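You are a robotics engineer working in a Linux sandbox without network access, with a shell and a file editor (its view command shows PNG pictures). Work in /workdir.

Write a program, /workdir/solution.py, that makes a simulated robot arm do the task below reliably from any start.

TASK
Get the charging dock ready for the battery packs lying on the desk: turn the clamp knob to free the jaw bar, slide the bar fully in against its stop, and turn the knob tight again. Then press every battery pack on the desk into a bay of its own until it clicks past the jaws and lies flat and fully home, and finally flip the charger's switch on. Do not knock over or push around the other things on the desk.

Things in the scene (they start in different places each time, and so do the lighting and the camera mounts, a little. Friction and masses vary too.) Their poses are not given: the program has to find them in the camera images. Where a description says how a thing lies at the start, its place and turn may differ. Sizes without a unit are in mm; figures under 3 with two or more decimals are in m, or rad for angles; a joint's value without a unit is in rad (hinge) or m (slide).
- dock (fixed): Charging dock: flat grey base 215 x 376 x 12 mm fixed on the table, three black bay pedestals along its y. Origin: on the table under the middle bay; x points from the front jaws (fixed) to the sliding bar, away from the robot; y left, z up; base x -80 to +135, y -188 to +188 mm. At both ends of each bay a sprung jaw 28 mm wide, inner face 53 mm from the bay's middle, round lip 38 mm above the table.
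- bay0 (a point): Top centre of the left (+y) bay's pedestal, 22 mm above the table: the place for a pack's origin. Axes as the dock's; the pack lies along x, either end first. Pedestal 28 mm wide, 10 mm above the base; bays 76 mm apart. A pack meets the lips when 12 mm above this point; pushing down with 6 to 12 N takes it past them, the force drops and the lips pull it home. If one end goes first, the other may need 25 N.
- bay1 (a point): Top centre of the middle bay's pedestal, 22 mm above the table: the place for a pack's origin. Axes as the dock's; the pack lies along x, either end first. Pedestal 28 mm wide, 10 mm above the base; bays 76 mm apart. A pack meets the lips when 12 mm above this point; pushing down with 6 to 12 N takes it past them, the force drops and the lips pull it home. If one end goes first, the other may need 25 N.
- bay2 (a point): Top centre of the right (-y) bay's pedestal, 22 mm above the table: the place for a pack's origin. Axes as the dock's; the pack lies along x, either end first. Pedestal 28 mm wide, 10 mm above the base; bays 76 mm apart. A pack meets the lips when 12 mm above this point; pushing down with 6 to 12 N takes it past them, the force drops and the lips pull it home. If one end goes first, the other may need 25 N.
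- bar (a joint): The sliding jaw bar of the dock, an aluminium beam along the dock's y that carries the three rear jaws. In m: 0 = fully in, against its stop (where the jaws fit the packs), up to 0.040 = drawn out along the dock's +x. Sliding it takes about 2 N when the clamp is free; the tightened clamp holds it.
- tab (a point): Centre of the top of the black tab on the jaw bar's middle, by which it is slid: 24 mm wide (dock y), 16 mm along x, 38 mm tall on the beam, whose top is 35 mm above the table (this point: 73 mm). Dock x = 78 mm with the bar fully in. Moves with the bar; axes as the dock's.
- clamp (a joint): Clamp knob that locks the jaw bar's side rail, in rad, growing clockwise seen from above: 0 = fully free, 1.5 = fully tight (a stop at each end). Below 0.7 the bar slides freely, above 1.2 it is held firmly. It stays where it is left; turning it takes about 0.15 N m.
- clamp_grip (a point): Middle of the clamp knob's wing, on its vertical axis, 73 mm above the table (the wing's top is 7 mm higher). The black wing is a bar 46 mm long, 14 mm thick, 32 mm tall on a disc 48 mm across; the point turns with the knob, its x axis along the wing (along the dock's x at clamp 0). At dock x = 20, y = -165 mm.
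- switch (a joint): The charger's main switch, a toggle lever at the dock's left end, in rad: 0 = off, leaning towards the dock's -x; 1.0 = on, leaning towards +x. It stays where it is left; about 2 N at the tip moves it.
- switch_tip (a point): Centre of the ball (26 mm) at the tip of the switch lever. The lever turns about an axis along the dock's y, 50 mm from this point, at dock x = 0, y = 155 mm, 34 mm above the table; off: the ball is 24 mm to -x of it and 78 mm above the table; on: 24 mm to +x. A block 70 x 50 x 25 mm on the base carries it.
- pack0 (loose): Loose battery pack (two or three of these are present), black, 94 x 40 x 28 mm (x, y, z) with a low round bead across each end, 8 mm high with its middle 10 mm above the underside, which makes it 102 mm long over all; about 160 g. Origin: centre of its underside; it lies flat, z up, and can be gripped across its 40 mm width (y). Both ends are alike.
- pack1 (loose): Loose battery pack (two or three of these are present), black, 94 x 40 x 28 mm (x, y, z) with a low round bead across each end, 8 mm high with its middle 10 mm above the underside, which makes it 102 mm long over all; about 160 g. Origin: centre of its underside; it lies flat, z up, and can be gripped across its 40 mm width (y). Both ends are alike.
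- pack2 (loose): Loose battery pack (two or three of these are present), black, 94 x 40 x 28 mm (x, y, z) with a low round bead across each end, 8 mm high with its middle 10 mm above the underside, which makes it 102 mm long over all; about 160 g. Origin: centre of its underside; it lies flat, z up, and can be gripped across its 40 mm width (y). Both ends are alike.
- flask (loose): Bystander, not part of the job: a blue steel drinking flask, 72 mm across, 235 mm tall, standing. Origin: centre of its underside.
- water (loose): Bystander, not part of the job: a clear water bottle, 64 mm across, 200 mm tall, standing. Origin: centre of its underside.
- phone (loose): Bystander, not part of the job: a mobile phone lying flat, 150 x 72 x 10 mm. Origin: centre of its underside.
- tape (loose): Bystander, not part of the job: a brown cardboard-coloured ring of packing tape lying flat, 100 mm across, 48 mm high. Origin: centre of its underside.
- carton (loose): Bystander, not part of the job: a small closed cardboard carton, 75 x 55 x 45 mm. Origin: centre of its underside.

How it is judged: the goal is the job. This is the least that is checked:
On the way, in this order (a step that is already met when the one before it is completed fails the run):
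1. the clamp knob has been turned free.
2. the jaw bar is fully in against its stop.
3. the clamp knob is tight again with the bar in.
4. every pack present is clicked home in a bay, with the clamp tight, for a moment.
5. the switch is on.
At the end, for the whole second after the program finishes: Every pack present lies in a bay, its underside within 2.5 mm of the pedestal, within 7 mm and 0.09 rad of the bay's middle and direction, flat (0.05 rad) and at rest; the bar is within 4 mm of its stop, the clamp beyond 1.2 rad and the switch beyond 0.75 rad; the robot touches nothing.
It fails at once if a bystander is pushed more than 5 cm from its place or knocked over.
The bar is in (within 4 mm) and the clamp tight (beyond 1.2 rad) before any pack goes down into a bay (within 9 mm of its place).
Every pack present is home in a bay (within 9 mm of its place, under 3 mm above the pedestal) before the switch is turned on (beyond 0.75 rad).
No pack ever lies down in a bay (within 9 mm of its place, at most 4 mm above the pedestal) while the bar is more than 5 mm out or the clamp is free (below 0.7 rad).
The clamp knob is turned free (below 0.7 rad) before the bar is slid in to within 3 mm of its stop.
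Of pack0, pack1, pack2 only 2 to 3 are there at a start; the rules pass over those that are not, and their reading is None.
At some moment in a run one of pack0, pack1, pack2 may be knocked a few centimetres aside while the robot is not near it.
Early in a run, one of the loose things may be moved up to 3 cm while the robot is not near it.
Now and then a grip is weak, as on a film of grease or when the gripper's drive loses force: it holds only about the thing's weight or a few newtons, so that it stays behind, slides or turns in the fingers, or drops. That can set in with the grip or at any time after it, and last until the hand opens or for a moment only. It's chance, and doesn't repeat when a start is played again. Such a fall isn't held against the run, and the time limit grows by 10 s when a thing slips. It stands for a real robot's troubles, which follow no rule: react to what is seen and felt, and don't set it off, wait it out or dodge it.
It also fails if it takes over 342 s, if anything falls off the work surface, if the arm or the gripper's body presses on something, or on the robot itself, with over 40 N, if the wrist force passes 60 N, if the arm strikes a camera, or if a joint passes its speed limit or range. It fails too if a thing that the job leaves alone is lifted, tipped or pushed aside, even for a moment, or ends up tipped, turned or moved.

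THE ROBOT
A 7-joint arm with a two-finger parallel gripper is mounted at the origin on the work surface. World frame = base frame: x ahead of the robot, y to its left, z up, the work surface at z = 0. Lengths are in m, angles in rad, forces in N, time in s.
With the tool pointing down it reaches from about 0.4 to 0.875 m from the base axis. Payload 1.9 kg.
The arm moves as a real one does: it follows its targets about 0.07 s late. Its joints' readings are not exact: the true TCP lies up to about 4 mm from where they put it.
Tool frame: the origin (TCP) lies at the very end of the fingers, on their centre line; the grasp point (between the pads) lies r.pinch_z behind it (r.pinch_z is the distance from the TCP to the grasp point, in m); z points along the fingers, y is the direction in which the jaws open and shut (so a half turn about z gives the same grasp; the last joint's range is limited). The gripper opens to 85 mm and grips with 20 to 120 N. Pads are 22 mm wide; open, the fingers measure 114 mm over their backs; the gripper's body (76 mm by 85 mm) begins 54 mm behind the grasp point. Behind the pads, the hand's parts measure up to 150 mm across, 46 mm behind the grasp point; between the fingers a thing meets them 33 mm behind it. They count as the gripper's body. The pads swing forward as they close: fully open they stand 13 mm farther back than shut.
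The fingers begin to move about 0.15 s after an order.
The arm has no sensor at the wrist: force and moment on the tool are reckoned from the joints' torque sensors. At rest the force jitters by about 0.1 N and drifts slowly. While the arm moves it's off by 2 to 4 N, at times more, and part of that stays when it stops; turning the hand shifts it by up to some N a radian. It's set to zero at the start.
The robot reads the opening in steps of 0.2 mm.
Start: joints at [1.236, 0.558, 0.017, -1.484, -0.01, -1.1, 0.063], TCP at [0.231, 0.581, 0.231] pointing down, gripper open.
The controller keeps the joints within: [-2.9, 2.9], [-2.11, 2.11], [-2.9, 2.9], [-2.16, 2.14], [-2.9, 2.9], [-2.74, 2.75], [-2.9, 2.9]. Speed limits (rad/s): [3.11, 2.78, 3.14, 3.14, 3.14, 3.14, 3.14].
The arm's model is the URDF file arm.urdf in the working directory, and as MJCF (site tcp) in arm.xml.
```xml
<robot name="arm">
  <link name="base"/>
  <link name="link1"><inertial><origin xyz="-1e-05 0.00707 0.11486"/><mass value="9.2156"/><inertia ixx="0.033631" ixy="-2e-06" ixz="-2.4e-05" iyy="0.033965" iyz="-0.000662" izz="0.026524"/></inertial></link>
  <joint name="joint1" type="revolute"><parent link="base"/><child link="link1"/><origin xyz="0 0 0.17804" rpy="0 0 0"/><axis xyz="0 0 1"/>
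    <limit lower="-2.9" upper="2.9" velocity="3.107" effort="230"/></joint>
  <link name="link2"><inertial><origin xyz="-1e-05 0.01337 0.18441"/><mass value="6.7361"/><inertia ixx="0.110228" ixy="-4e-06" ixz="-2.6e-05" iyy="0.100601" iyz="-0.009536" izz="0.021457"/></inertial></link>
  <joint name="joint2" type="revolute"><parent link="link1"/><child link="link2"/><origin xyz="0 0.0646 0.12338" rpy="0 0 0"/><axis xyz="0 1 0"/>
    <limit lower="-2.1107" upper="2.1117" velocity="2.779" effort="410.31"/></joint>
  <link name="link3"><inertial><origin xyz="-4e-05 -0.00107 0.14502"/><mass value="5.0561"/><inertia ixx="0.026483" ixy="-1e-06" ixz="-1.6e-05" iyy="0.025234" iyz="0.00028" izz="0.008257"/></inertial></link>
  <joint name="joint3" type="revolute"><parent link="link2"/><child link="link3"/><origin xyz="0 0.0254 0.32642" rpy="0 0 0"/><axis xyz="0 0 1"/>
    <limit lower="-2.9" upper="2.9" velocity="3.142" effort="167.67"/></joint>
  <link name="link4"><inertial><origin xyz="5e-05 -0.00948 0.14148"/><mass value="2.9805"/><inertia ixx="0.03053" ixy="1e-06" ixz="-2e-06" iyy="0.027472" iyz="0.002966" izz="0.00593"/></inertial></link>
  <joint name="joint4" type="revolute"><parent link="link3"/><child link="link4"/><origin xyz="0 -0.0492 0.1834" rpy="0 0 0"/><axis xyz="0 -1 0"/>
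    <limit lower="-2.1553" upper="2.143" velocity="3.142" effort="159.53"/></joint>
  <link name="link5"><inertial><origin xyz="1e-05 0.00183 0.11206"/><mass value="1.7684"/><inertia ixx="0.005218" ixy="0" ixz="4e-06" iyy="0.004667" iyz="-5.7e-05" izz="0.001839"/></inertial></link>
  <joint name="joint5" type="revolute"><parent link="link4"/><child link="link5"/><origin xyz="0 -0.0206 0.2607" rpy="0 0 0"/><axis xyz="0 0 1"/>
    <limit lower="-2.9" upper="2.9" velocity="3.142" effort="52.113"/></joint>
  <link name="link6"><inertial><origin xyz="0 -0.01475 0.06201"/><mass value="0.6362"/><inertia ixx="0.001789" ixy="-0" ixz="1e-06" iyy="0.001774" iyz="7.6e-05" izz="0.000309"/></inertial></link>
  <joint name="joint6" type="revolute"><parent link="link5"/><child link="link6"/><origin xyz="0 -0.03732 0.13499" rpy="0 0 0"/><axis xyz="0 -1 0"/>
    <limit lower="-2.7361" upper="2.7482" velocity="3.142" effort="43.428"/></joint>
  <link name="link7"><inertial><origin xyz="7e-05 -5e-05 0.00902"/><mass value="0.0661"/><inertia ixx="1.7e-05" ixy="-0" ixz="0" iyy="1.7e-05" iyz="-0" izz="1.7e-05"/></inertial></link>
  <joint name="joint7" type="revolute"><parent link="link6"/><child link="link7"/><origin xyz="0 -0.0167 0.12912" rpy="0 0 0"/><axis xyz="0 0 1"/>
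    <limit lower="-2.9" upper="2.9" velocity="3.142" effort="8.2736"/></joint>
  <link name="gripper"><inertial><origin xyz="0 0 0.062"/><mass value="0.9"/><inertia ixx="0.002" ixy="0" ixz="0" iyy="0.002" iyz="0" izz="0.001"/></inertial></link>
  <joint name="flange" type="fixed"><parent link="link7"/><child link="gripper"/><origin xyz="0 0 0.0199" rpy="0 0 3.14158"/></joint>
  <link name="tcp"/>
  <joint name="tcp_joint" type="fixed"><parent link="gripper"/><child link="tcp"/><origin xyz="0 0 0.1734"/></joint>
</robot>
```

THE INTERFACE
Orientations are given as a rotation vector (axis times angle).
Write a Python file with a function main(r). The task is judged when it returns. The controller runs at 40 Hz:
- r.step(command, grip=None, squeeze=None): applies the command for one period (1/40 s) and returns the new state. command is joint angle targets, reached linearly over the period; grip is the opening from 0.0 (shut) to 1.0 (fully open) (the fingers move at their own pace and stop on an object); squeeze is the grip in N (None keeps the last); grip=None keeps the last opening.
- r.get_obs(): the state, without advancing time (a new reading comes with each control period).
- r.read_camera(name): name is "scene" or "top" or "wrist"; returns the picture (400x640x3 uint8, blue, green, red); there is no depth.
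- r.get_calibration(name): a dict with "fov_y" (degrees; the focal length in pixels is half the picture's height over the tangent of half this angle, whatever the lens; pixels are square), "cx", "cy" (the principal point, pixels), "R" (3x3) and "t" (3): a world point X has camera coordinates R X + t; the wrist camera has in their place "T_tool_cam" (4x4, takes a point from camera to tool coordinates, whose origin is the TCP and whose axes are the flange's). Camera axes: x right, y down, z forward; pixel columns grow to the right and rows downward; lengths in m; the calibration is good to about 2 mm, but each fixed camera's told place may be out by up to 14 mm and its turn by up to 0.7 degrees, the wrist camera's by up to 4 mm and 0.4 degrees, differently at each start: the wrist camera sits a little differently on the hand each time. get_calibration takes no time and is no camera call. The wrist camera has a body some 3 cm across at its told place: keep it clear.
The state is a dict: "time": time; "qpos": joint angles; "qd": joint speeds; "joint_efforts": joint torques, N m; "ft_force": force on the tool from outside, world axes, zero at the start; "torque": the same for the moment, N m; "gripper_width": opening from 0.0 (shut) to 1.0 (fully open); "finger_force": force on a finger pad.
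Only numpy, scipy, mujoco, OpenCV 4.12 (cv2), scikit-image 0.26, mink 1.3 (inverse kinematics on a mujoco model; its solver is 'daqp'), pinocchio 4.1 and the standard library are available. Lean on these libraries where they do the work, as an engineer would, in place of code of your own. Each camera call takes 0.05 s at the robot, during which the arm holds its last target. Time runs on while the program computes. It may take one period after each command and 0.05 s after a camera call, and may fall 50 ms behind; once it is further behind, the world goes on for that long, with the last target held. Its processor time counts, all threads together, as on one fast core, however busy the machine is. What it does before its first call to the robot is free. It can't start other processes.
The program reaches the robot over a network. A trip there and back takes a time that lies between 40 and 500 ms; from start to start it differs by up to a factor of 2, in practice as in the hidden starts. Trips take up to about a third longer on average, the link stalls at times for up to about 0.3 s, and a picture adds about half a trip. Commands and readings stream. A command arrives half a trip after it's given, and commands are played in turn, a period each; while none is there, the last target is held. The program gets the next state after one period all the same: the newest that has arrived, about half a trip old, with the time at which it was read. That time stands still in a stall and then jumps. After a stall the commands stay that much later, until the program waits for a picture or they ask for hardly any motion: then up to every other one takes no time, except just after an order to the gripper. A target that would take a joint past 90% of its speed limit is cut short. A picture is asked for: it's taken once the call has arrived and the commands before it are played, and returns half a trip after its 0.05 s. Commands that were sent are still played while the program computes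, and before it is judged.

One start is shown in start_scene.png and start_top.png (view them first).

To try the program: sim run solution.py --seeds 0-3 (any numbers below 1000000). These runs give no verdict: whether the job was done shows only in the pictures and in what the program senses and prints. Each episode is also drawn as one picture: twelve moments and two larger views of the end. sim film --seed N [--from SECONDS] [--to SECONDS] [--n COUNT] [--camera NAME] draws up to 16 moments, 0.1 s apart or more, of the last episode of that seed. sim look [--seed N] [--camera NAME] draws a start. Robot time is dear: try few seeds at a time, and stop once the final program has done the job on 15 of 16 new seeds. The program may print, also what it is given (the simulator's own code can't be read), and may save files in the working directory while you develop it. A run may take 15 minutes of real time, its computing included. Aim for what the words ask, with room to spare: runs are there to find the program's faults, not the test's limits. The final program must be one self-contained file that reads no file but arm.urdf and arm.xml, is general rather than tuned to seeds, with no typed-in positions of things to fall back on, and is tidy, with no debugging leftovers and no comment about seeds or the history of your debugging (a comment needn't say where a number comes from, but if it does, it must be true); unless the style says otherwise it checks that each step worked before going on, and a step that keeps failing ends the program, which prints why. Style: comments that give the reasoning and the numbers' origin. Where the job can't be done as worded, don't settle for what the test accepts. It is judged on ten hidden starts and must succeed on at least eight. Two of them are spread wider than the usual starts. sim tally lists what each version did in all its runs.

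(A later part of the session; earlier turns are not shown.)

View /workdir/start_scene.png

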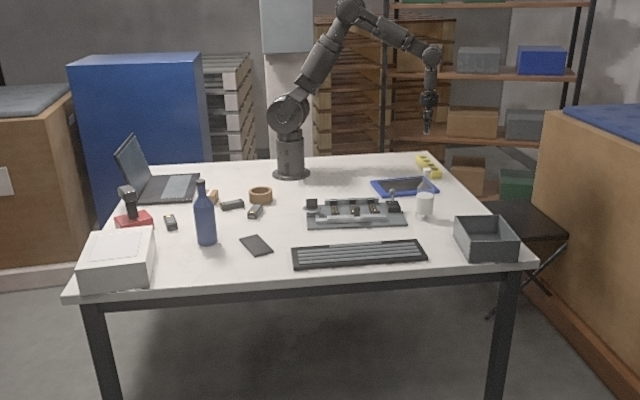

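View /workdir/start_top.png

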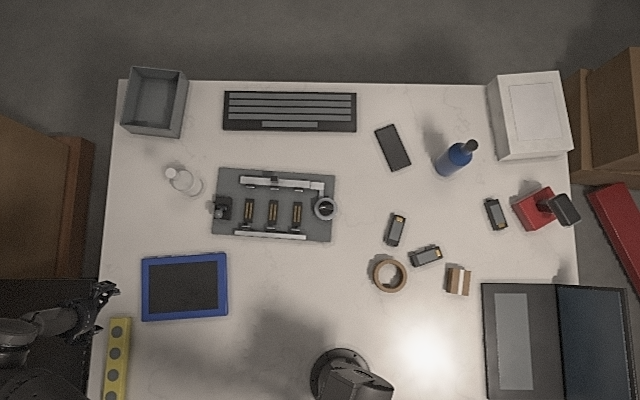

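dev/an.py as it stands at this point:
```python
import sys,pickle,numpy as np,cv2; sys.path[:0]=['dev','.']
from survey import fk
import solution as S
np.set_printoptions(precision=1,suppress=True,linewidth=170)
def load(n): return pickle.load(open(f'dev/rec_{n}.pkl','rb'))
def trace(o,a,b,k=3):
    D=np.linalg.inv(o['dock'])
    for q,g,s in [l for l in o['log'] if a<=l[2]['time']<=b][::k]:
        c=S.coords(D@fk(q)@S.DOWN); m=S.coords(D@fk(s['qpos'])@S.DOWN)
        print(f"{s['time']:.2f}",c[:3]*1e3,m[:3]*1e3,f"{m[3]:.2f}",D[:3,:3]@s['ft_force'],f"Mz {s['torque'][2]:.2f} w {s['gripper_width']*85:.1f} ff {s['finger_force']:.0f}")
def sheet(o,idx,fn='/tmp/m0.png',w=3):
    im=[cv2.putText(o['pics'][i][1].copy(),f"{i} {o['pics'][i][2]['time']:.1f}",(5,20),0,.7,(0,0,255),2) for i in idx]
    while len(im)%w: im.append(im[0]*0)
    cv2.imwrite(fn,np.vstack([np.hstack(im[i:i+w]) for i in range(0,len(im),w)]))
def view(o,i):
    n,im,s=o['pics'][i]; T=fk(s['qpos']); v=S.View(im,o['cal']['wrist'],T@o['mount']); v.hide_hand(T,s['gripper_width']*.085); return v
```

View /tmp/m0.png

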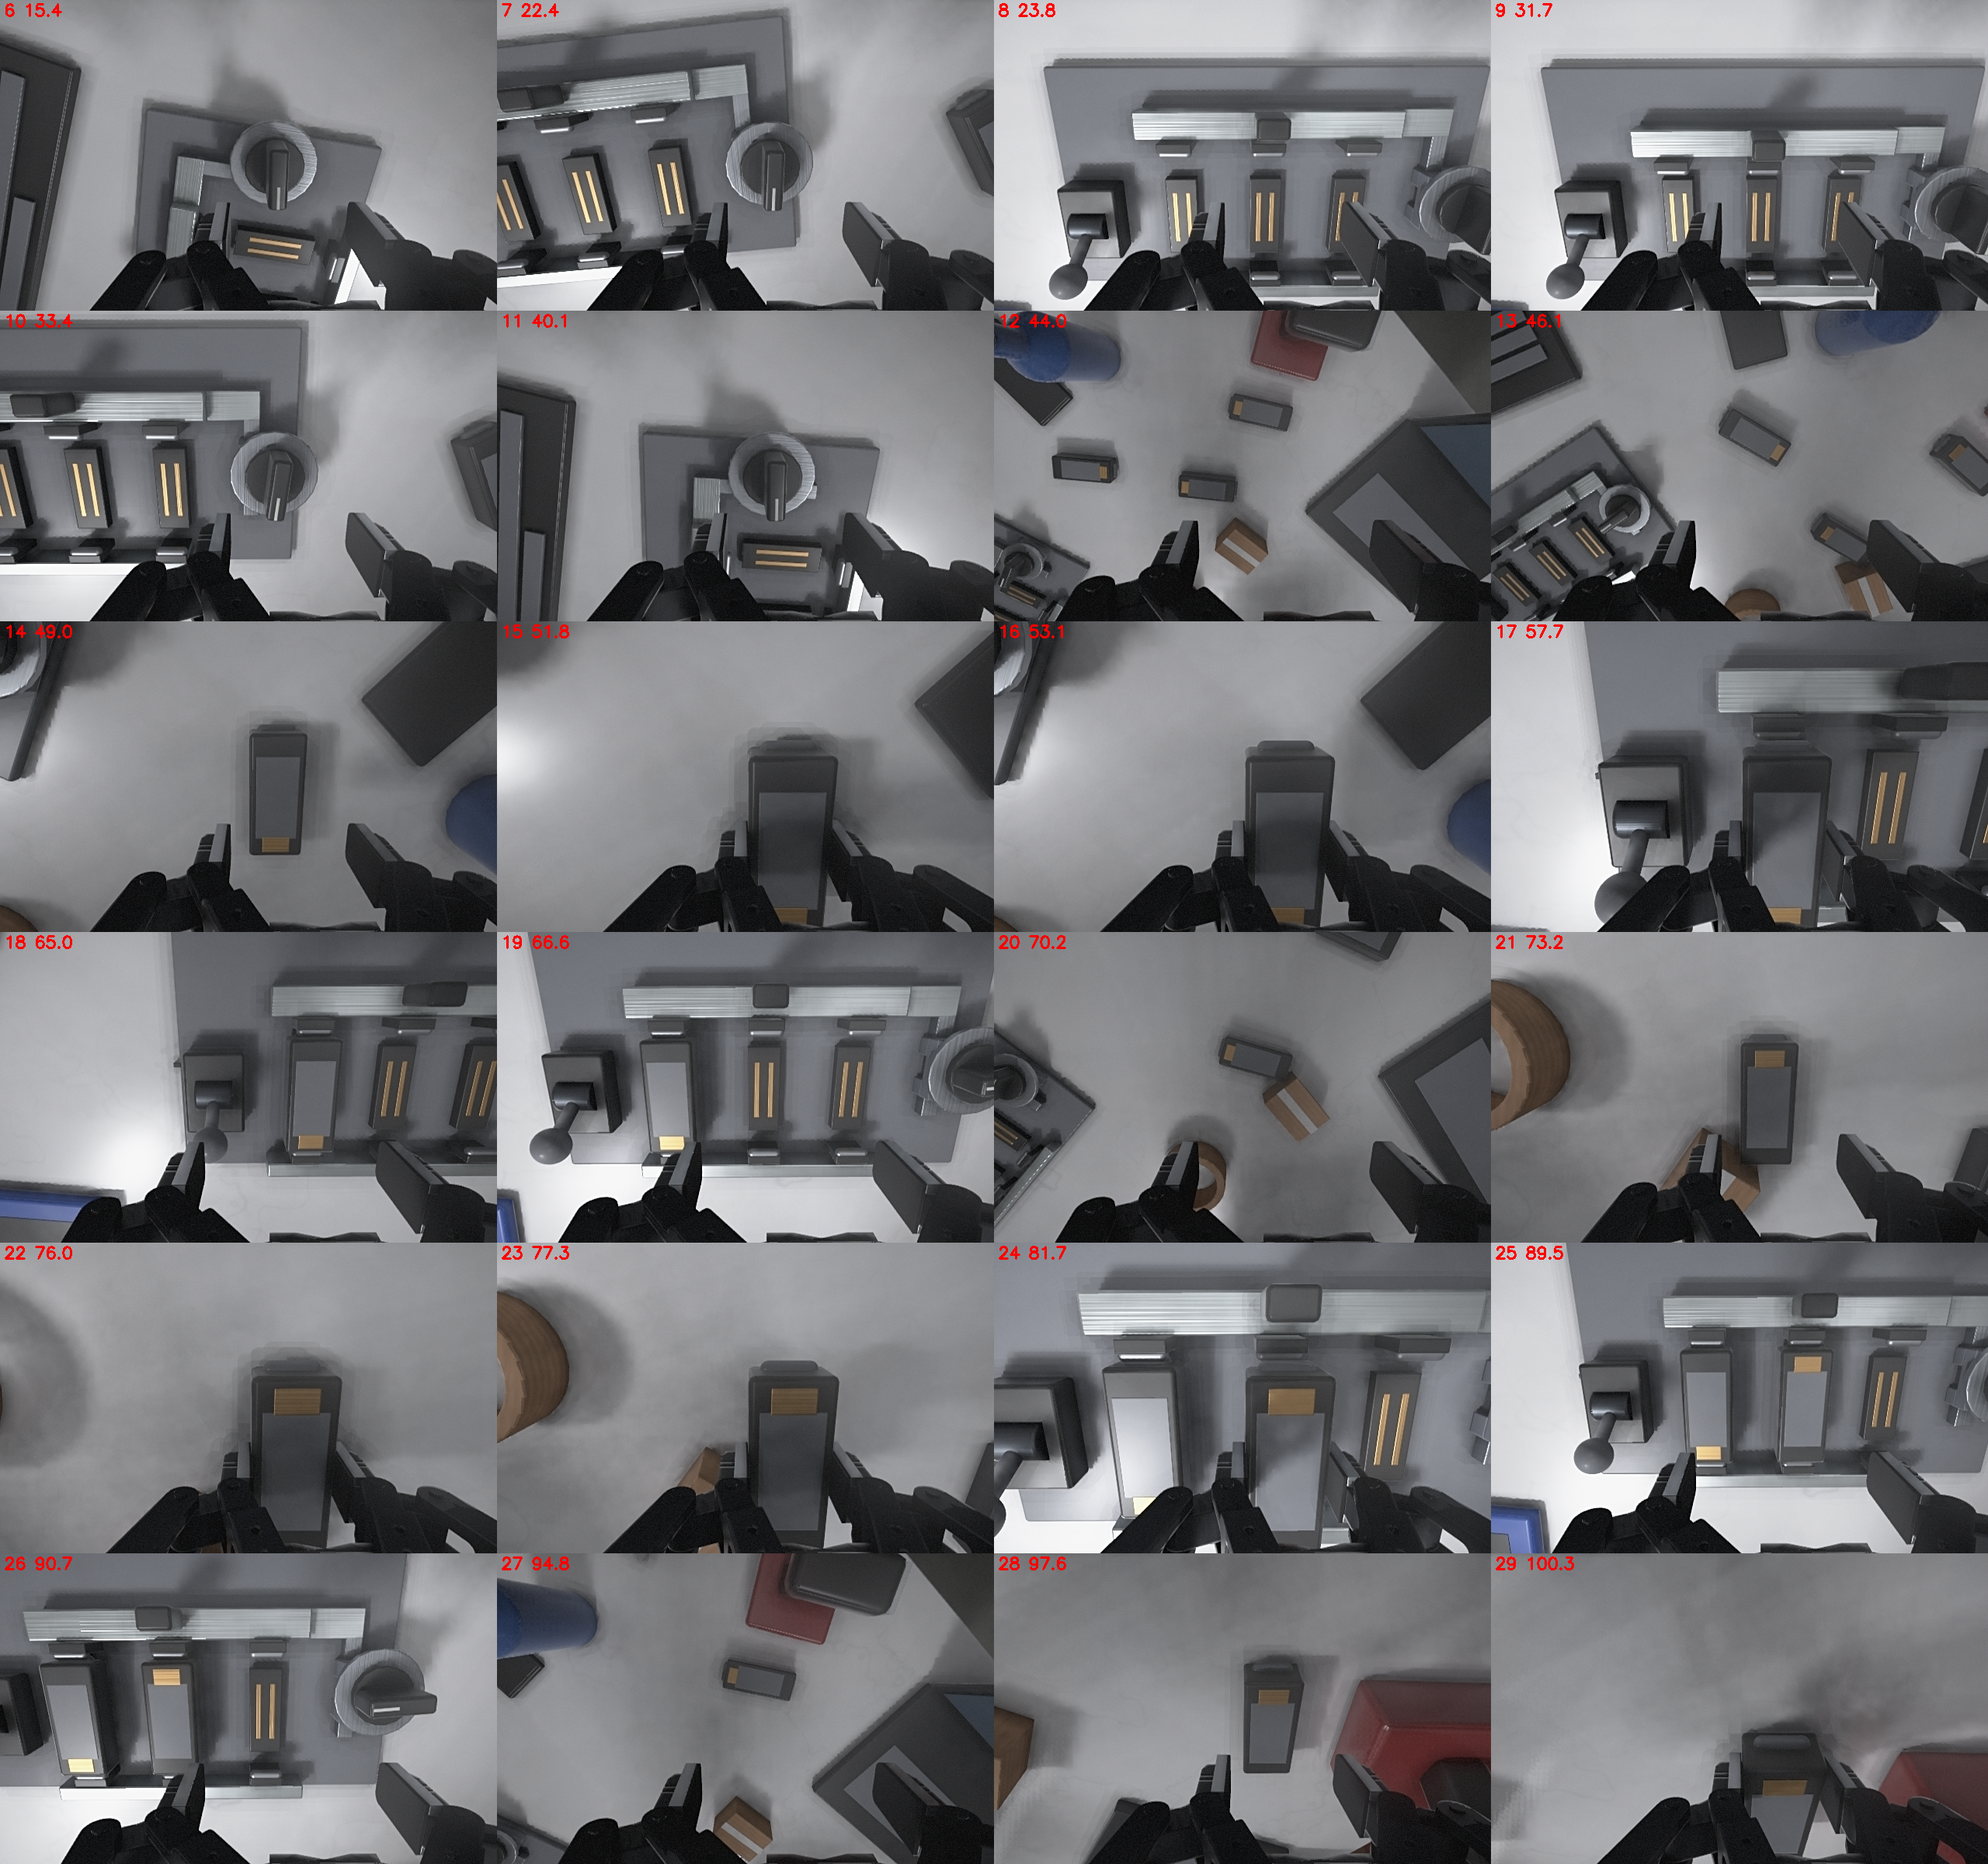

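```bash
cd /workdir; cat > dev/t4.py <<'E'
from an import *
from scipy.optimize import least_squares
o=load(5035)
trace(o,35.8,39,4)
np.set_printoptions(precision=4)
for i in (12,13,20,27):
    v=view(o,i)
    for s,T in S.find_packs(v): print(i,round(s,2),S.coords(T),[S.support(v,T,p) for p in (S.PACK_PATCH,S.PACK_LABEL,S.PACK_OUTLINE)])
# pack mark dimensions from seated packs
n=len(o['pics'])
sets=[(0,np.pi,(18,19,25,26)),(1,0,(25,26,n-2,n-1)),(2,0,(n-2,n-1))]
for b,yaw,idx in sets:
  for i in idx:
    v=view(o,i); T=o['dock']@S.pose(0,S.BAY_Y[b],S.BAY_Z,yaw); out=[]
    for E in (S.PACK_PATCH,S.PACK_LABEL):
        for d in ([1,0,0],[-1,0,0],[0,1,0],[0,-1,0]):
            e=E[(E['out']==d).all(1)]
            if len(e): r=S.trace(v,T,e,3)(T); out.append(-np.median(r)*.6 if len(r) else np.nan)
    print(b,i,np.round(out,2))
  M=np.concatenate([S.PACK_PATCH,S.PACK_LABEL])
  print(S.coords(np.linalg.inv(T)@S.fit([view(o,i) for i in idx[:2]],T,M,S.ANYHOW)))
ims=[]
for i,yaw in((15,np.pi),(16,np.pi),(22,0),(23,0)):
    v=view(o,i); T=fk(o['pics'][i][2]['qpos'])@S.DOWN@S.pose(0,0,-.01+.028+(.0015 if yaw==0 else 0),yaw)
    im=cv2.convertScaleAbs(v.flatten(v.image,T,np.arange(-.06,.06,.00015),np.arange(-.03,.03,.00015)),alpha=1.8)
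    for x in range(-50,51,10):
        for y in range(-20,21,10): cv2.circle(im,(int((y+30)/.15),int((x+60)/.15)),1,(0,255,0))
    ims.append(im)
cv2.imwrite('/tmp/m0.png',np.hstack(ims))
E
python dev/t4.py; sim film --seed 1 --from 96 --to 103 --n 4 --camera scene
```

View /tmp/m0.png

```text
35.80 [  20.6 -165.2   58. ] [  20.4 -165.2   57.7] -0.13 [-4.9  1.6  1.1] Mz -0.06 w 36.0 ff 0
35.89 [  20.6 -165.2   58. ] [  20.5 -165.2   57.9] -0.13 [-4.9  1.6  0.8] Mz -0.04 w 36.0 ff 0
36.01 [  20.6 -165.2   58. ] [  20.5 -165.2   58. ] -0.13 [-4.9  1.6  0.8] Mz -0.05 w 36.0 ff 0
36.10 [  20.6 -165.2   58. ] [  20.5 -165.2   58. ] -0.13 [-4.7  1.6  1. ] Mz -0.05 w 36.0 ff 0
36.21 [  20.6 -165.2   58. ] [  20.5 -165.2   58. ] -0.13 [-4.6  1.5  0.9] Mz -0.05 w 32.4 ff 0
36.31 [  20.6 -165.2   58. ] [  20.5 -165.2   58. ] -0.13 [-4.8  1.6  0.9] Mz -0.05 w 17.8 ff 0
36.40 [  20.6 -165.2   58. ] [  20.6 -165.1   58.1] -0.14 [-2.5  3.6  0.7] Mz -0.13 w 13.5 ff 24
36.50 [  20.6 -165.2   58. ] [  20.6 -165.1   58.1] -0.14 [-2.3  3.9  0.5] Mz -0.12 w 13.5 ff 24
36.60 [  20.6 -165.2   58. ] [  20.6 -165.1   58.1] -0.14 [-2.2  3.9  0.4] Mz -0.11 w 13.4 ff 24
36.70 [  20.6 -165.2   58. ] [  20.6 -165.1   58.1] -0.14 [-2.3  4.   0.5] Mz -0.12 w 13.4 ff 24
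36.80 [  20.6 -165.2   58. ] [  20.6 -165.1   58.1] -0.14 [-2.3  3.9  0.5] Mz -0.12 w 13.5 ff 24
36.91 [  20.6 -165.2   58. ] [  20.6 -165.1   58.1] -0.14 [-2.5  3.1  1. ] Mz 0.02 w 13.5 ff 25
37.01 [  20.6 -165.2   58. ] [  20.6 -165.1   58.1] -0.17 [-2.3  2.9  0.8] Mz -0.01 w 13.5 ff 25
37.11 [  20.6 -165.2   58. ] [  20.5 -165.2   58.2] -0.24 [  6.3   2.6 -18.2] Mz 0.08 w 13.4 ff 24
37.20 [  20.6 -165.2   58. ] [  20.1 -165.2   58.4] -0.35 [ 13.5   2.1 -24.3] Mz 0.08 w 13.4 ff 25
37.30 [  20.6 -165.2   58. ] [  20.1 -165.3   58.4] -0.49 [ 11.8   3.4 -22.2] Mz -0.02 w 13.4 ff 25
37.40 [  20.6 -165.2   58. ] [  20.1 -165.3   58.4] -0.66 [ 11.9   3.3 -25.1] Mz -0.02 w 13.4 ff 25
37.51 [  20.6 -165.2   58. ] [  20.  -165.3   58.4] -0.86 [ 10.5   2.2 -23.8] Mz -0.17 w 13.4 ff 25
37.60 [  20.6 -165.2   58. ] [  19.9 -165.4   58.4] -1.02 [  9.8   4.5 -21.2] Mz -0.29 w 13.4 ff 26
37.70 [  20.6 -165.2   58. ] [  19.9 -165.4   58.4] -1.19 [  8.3   3.4 -21.3] Mz -0.27 w 13.4 ff 26
37.80 [  20.6 -165.2   58. ] [  19.9 -165.4   58.4] -1.32 [  6.5   3.9 -20.4] Mz -0.40 w 13.4 ff 26
37.90 [  20.6 -165.2   58. ] [  19.7 -165.5   58.4] -1.42 [  9.9   6.3 -22.8] Mz -0.33 w 13.4 ff 25
38.00 [  20.6 -165.2   58. ] [  19.7 -165.5   58.4] -1.47 [  9.    5.3 -22.3] Mz -0.35 w 13.4 ff 25
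38.10 [  20.6 -165.2   58. ] [  19.7 -165.5   58.4] -1.49 [  8.9   5.6 -22.2] Mz -0.34 w 13.4 ff 25
38.20 [  20.6 -165.2   58. ] [  19.7 -165.5   58.4] -1.49 [  9.    6.1 -22.2] Mz -0.35 w 13.4 ff 25
38.31 [  20.6 -165.2   58. ] [  19.7 -165.5   58.4] -1.49 [  9.2   5.9 -22.2] Mz -0.32 w 13.4 ff 25
38.41 [  20.6 -165.2   58. ] [  19.7 -165.5   58.4] -1.49 [  9.2   5.9 -22.2] Mz -0.32 w 13.4 ff 25
38.51 [  20.6 -165.2   58. ] [  19.7 -165.5   58.4] -1.49 [  9.1   5.9 -22.3] Mz -0.31 w 13.4 ff 25
38.61 [  20.6 -165.2   58. ] [  18.9 -165.5   58.5] -1.50 [-5.7  6.3 -0.1] Mz -0.49 w 20.4 ff 0
38.70 [  20.6 -165.2   58. ] [  18.4 -165.3   58.6] -1.50 [-4.7  6.5  1. ] Mz -0.50 w 34.0 ff 0
38.80 [  20.6 -165.2   58. ] [  19.1 -166.3   59.1] -1.50 [-4.6  6.7  0.8] Mz -0.50 w 48.9 ff 0
38.91 [  20.6 -165.2   58. ] [  19.8 -166.9   58.8] -1.50 [-5.   6.   0.2] Mz -0.53 w 59.9 ff 0
39.00 [  20.6 -165.2   58.4] [  20.  -166.2   58.3] -1.50 [-5.1  5.9  0.2] Mz -0.52 w 60.1 ff 0
12 0.9 [ 0.4463 -0.3563 -0.0012  0.6539  0.0001 -0.0002] [array([0.8695]), array([0.9096]), array([0.937])]
12 0.89 [ 0.4693 -0.5071 -0.0005  0.5387 -0.0002 -0.0001] [array([0.8693]), array([0.9129]), array([0.8934])]
12 0.87 [ 0.6177 -0.2392 -0.0018 -2.4773 -0.0023  0.0001] [array([0.8694]), array([0.9185]), array([0.8234])]
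12 0.53 [ 0.3307 -0.3237  0.0005 -2.9917 -0.      0.0005] [array([0.5536]), array([0.6135]), array([0.44])]
12 0.41 [ 0.5678  0.0581 -0.     -2.3485  0.     -0.0001] [array([0.6163]), array([0.3261]), array([0.3469])]
12 0.31 [ 0.5993  0.0655 -0.     -2.4111  0.0002 -0.    ] [array([0.4638]), array([0.1512]), array([0.4194])]
12 0.26 [ 0.824  -0.3573 -0.0002  2.7909  0.0002  0.0001] [array([0.3476]), array([0.2679]), array([0.1908])]
13 0.89 [ 0.6156 -0.2398 -0.0036 -2.4752 -0.0001 -0.0012] [array([0.8693]), array([0.912]), array([0.8928])]
13 0.84 [ 0.4688 -0.5067  0.0006  0.5379 -0.0012 -0.0001] [array([0.8663]), array([0.8871]), array([0.7776])]
13 0.8 [ 0.4165 -0.3127  0.0001  0.6396 -0.0009 -0.0005] [array([0.8688]), array([0.8896]), array([0.6575])]
13 0.41 [ 0.3387 -0.3359  0.0002  1.5168  0.0006 -0.0001] [array([0.2676]), array([0.4367]), array([0.5933])]
13 0.41 [ 0.6105  0.0536 -0.0041 -2.9306  0.0002  0.    ] [array([0.5508]), array([0.2098]), array([0.5869])]
13 0.23 [ 0.5269  0.2181  0.0001 -0.9174  0.0002  0.0001] [array([0.27]), array([0.2738]), array([0.1717])]
13 0.21 [ 0.3579 -0.134  -0.     -1.2017 -0.      0.    ] [array([0.4215]), array([0.0552]), array([0.3851])]
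20 0.85 [ 0.4158 -0.3116 -0.0027  0.6452 -0.0004  0.0004] [array([0.8693]), array([0.9109]), array([0.7781])]
20 0.38 [ 0.3354 -0.3264  0.0133 -2.9385 -0.0004 -0.    ] [array([0.4235]), array([0.4577]), array([0.2761])]
20 0.13 [ 0.5663  0.059   0.0001 -2.4528  0.0003 -0.0005] [array([0.4521]), array([-0.0489]), array([0.4863])]
27 0.89 [ 0.4683 -0.5061 -0.0024  0.537  -0.0003  0.0011] [array([0.8693]), array([0.9129]), array([0.8844])]
27 0.28 [ 0.3259 -0.3203  0.     -3.0583  0.0001  0.0003] [array([0.3377]), array([0.6559]), array([0.0982])]
27 0.26 [ 0.5158 -0.6445  0.      2.1719 -0.0004 -0.0002] [array([0.2227]), array([0.3072]), array([0.2609])]
27 0.1 [ 0.3681 -0.3109  0.     -1.6524 -0.0001  0.    ] [array([0.3407]), array([0.]), array([0.3359])]
0 18 [-0.68  0.84  0.24  0.29  0.11  0.06 -0.04]
0 19 [  nan  0.79   nan  0.64 -0.26 -0.94  0.34]
0 25 [-1.05  1.3  -0.08   nan  0.85 -0.36  0.13]
0 26 [ 0.01  0.5  -0.25  0.15 -0.57 -0.5  -0.09]
[-0.0016  0.0007  0.0012  0.0037  0.0386  0.0339]
1 25 [ 0.64 -0.34  0.28  0.09 -1.03  0.11 -0.01]
1 26 [-0.72  1.09  0.2  -0.02 -0.23 -0.08 -0.26]
1 32 [-0.35  0.51  0.18 -0.06 -0.34  0.02 -0.16]
1 33 [-0.36  0.69  0.2  -0.06 -0.72  0.04 -0.47]
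[ 0.0011 -0.0004 -0.0003 -0.     -0.0252 -0.018 ]
2 32 [-0.16 -0.03 -0.43  0.65 -0.55 -0.57  0.58]
2 33 [-0.28  0.33 -0.37  0.49 -0.71 -0.68  0.3 ]
[ 0.0007 -0.0012 -0.0003  0.0004 -0.0275 -0.0216]
picture: /workdir/pics/part_0_1.png
```

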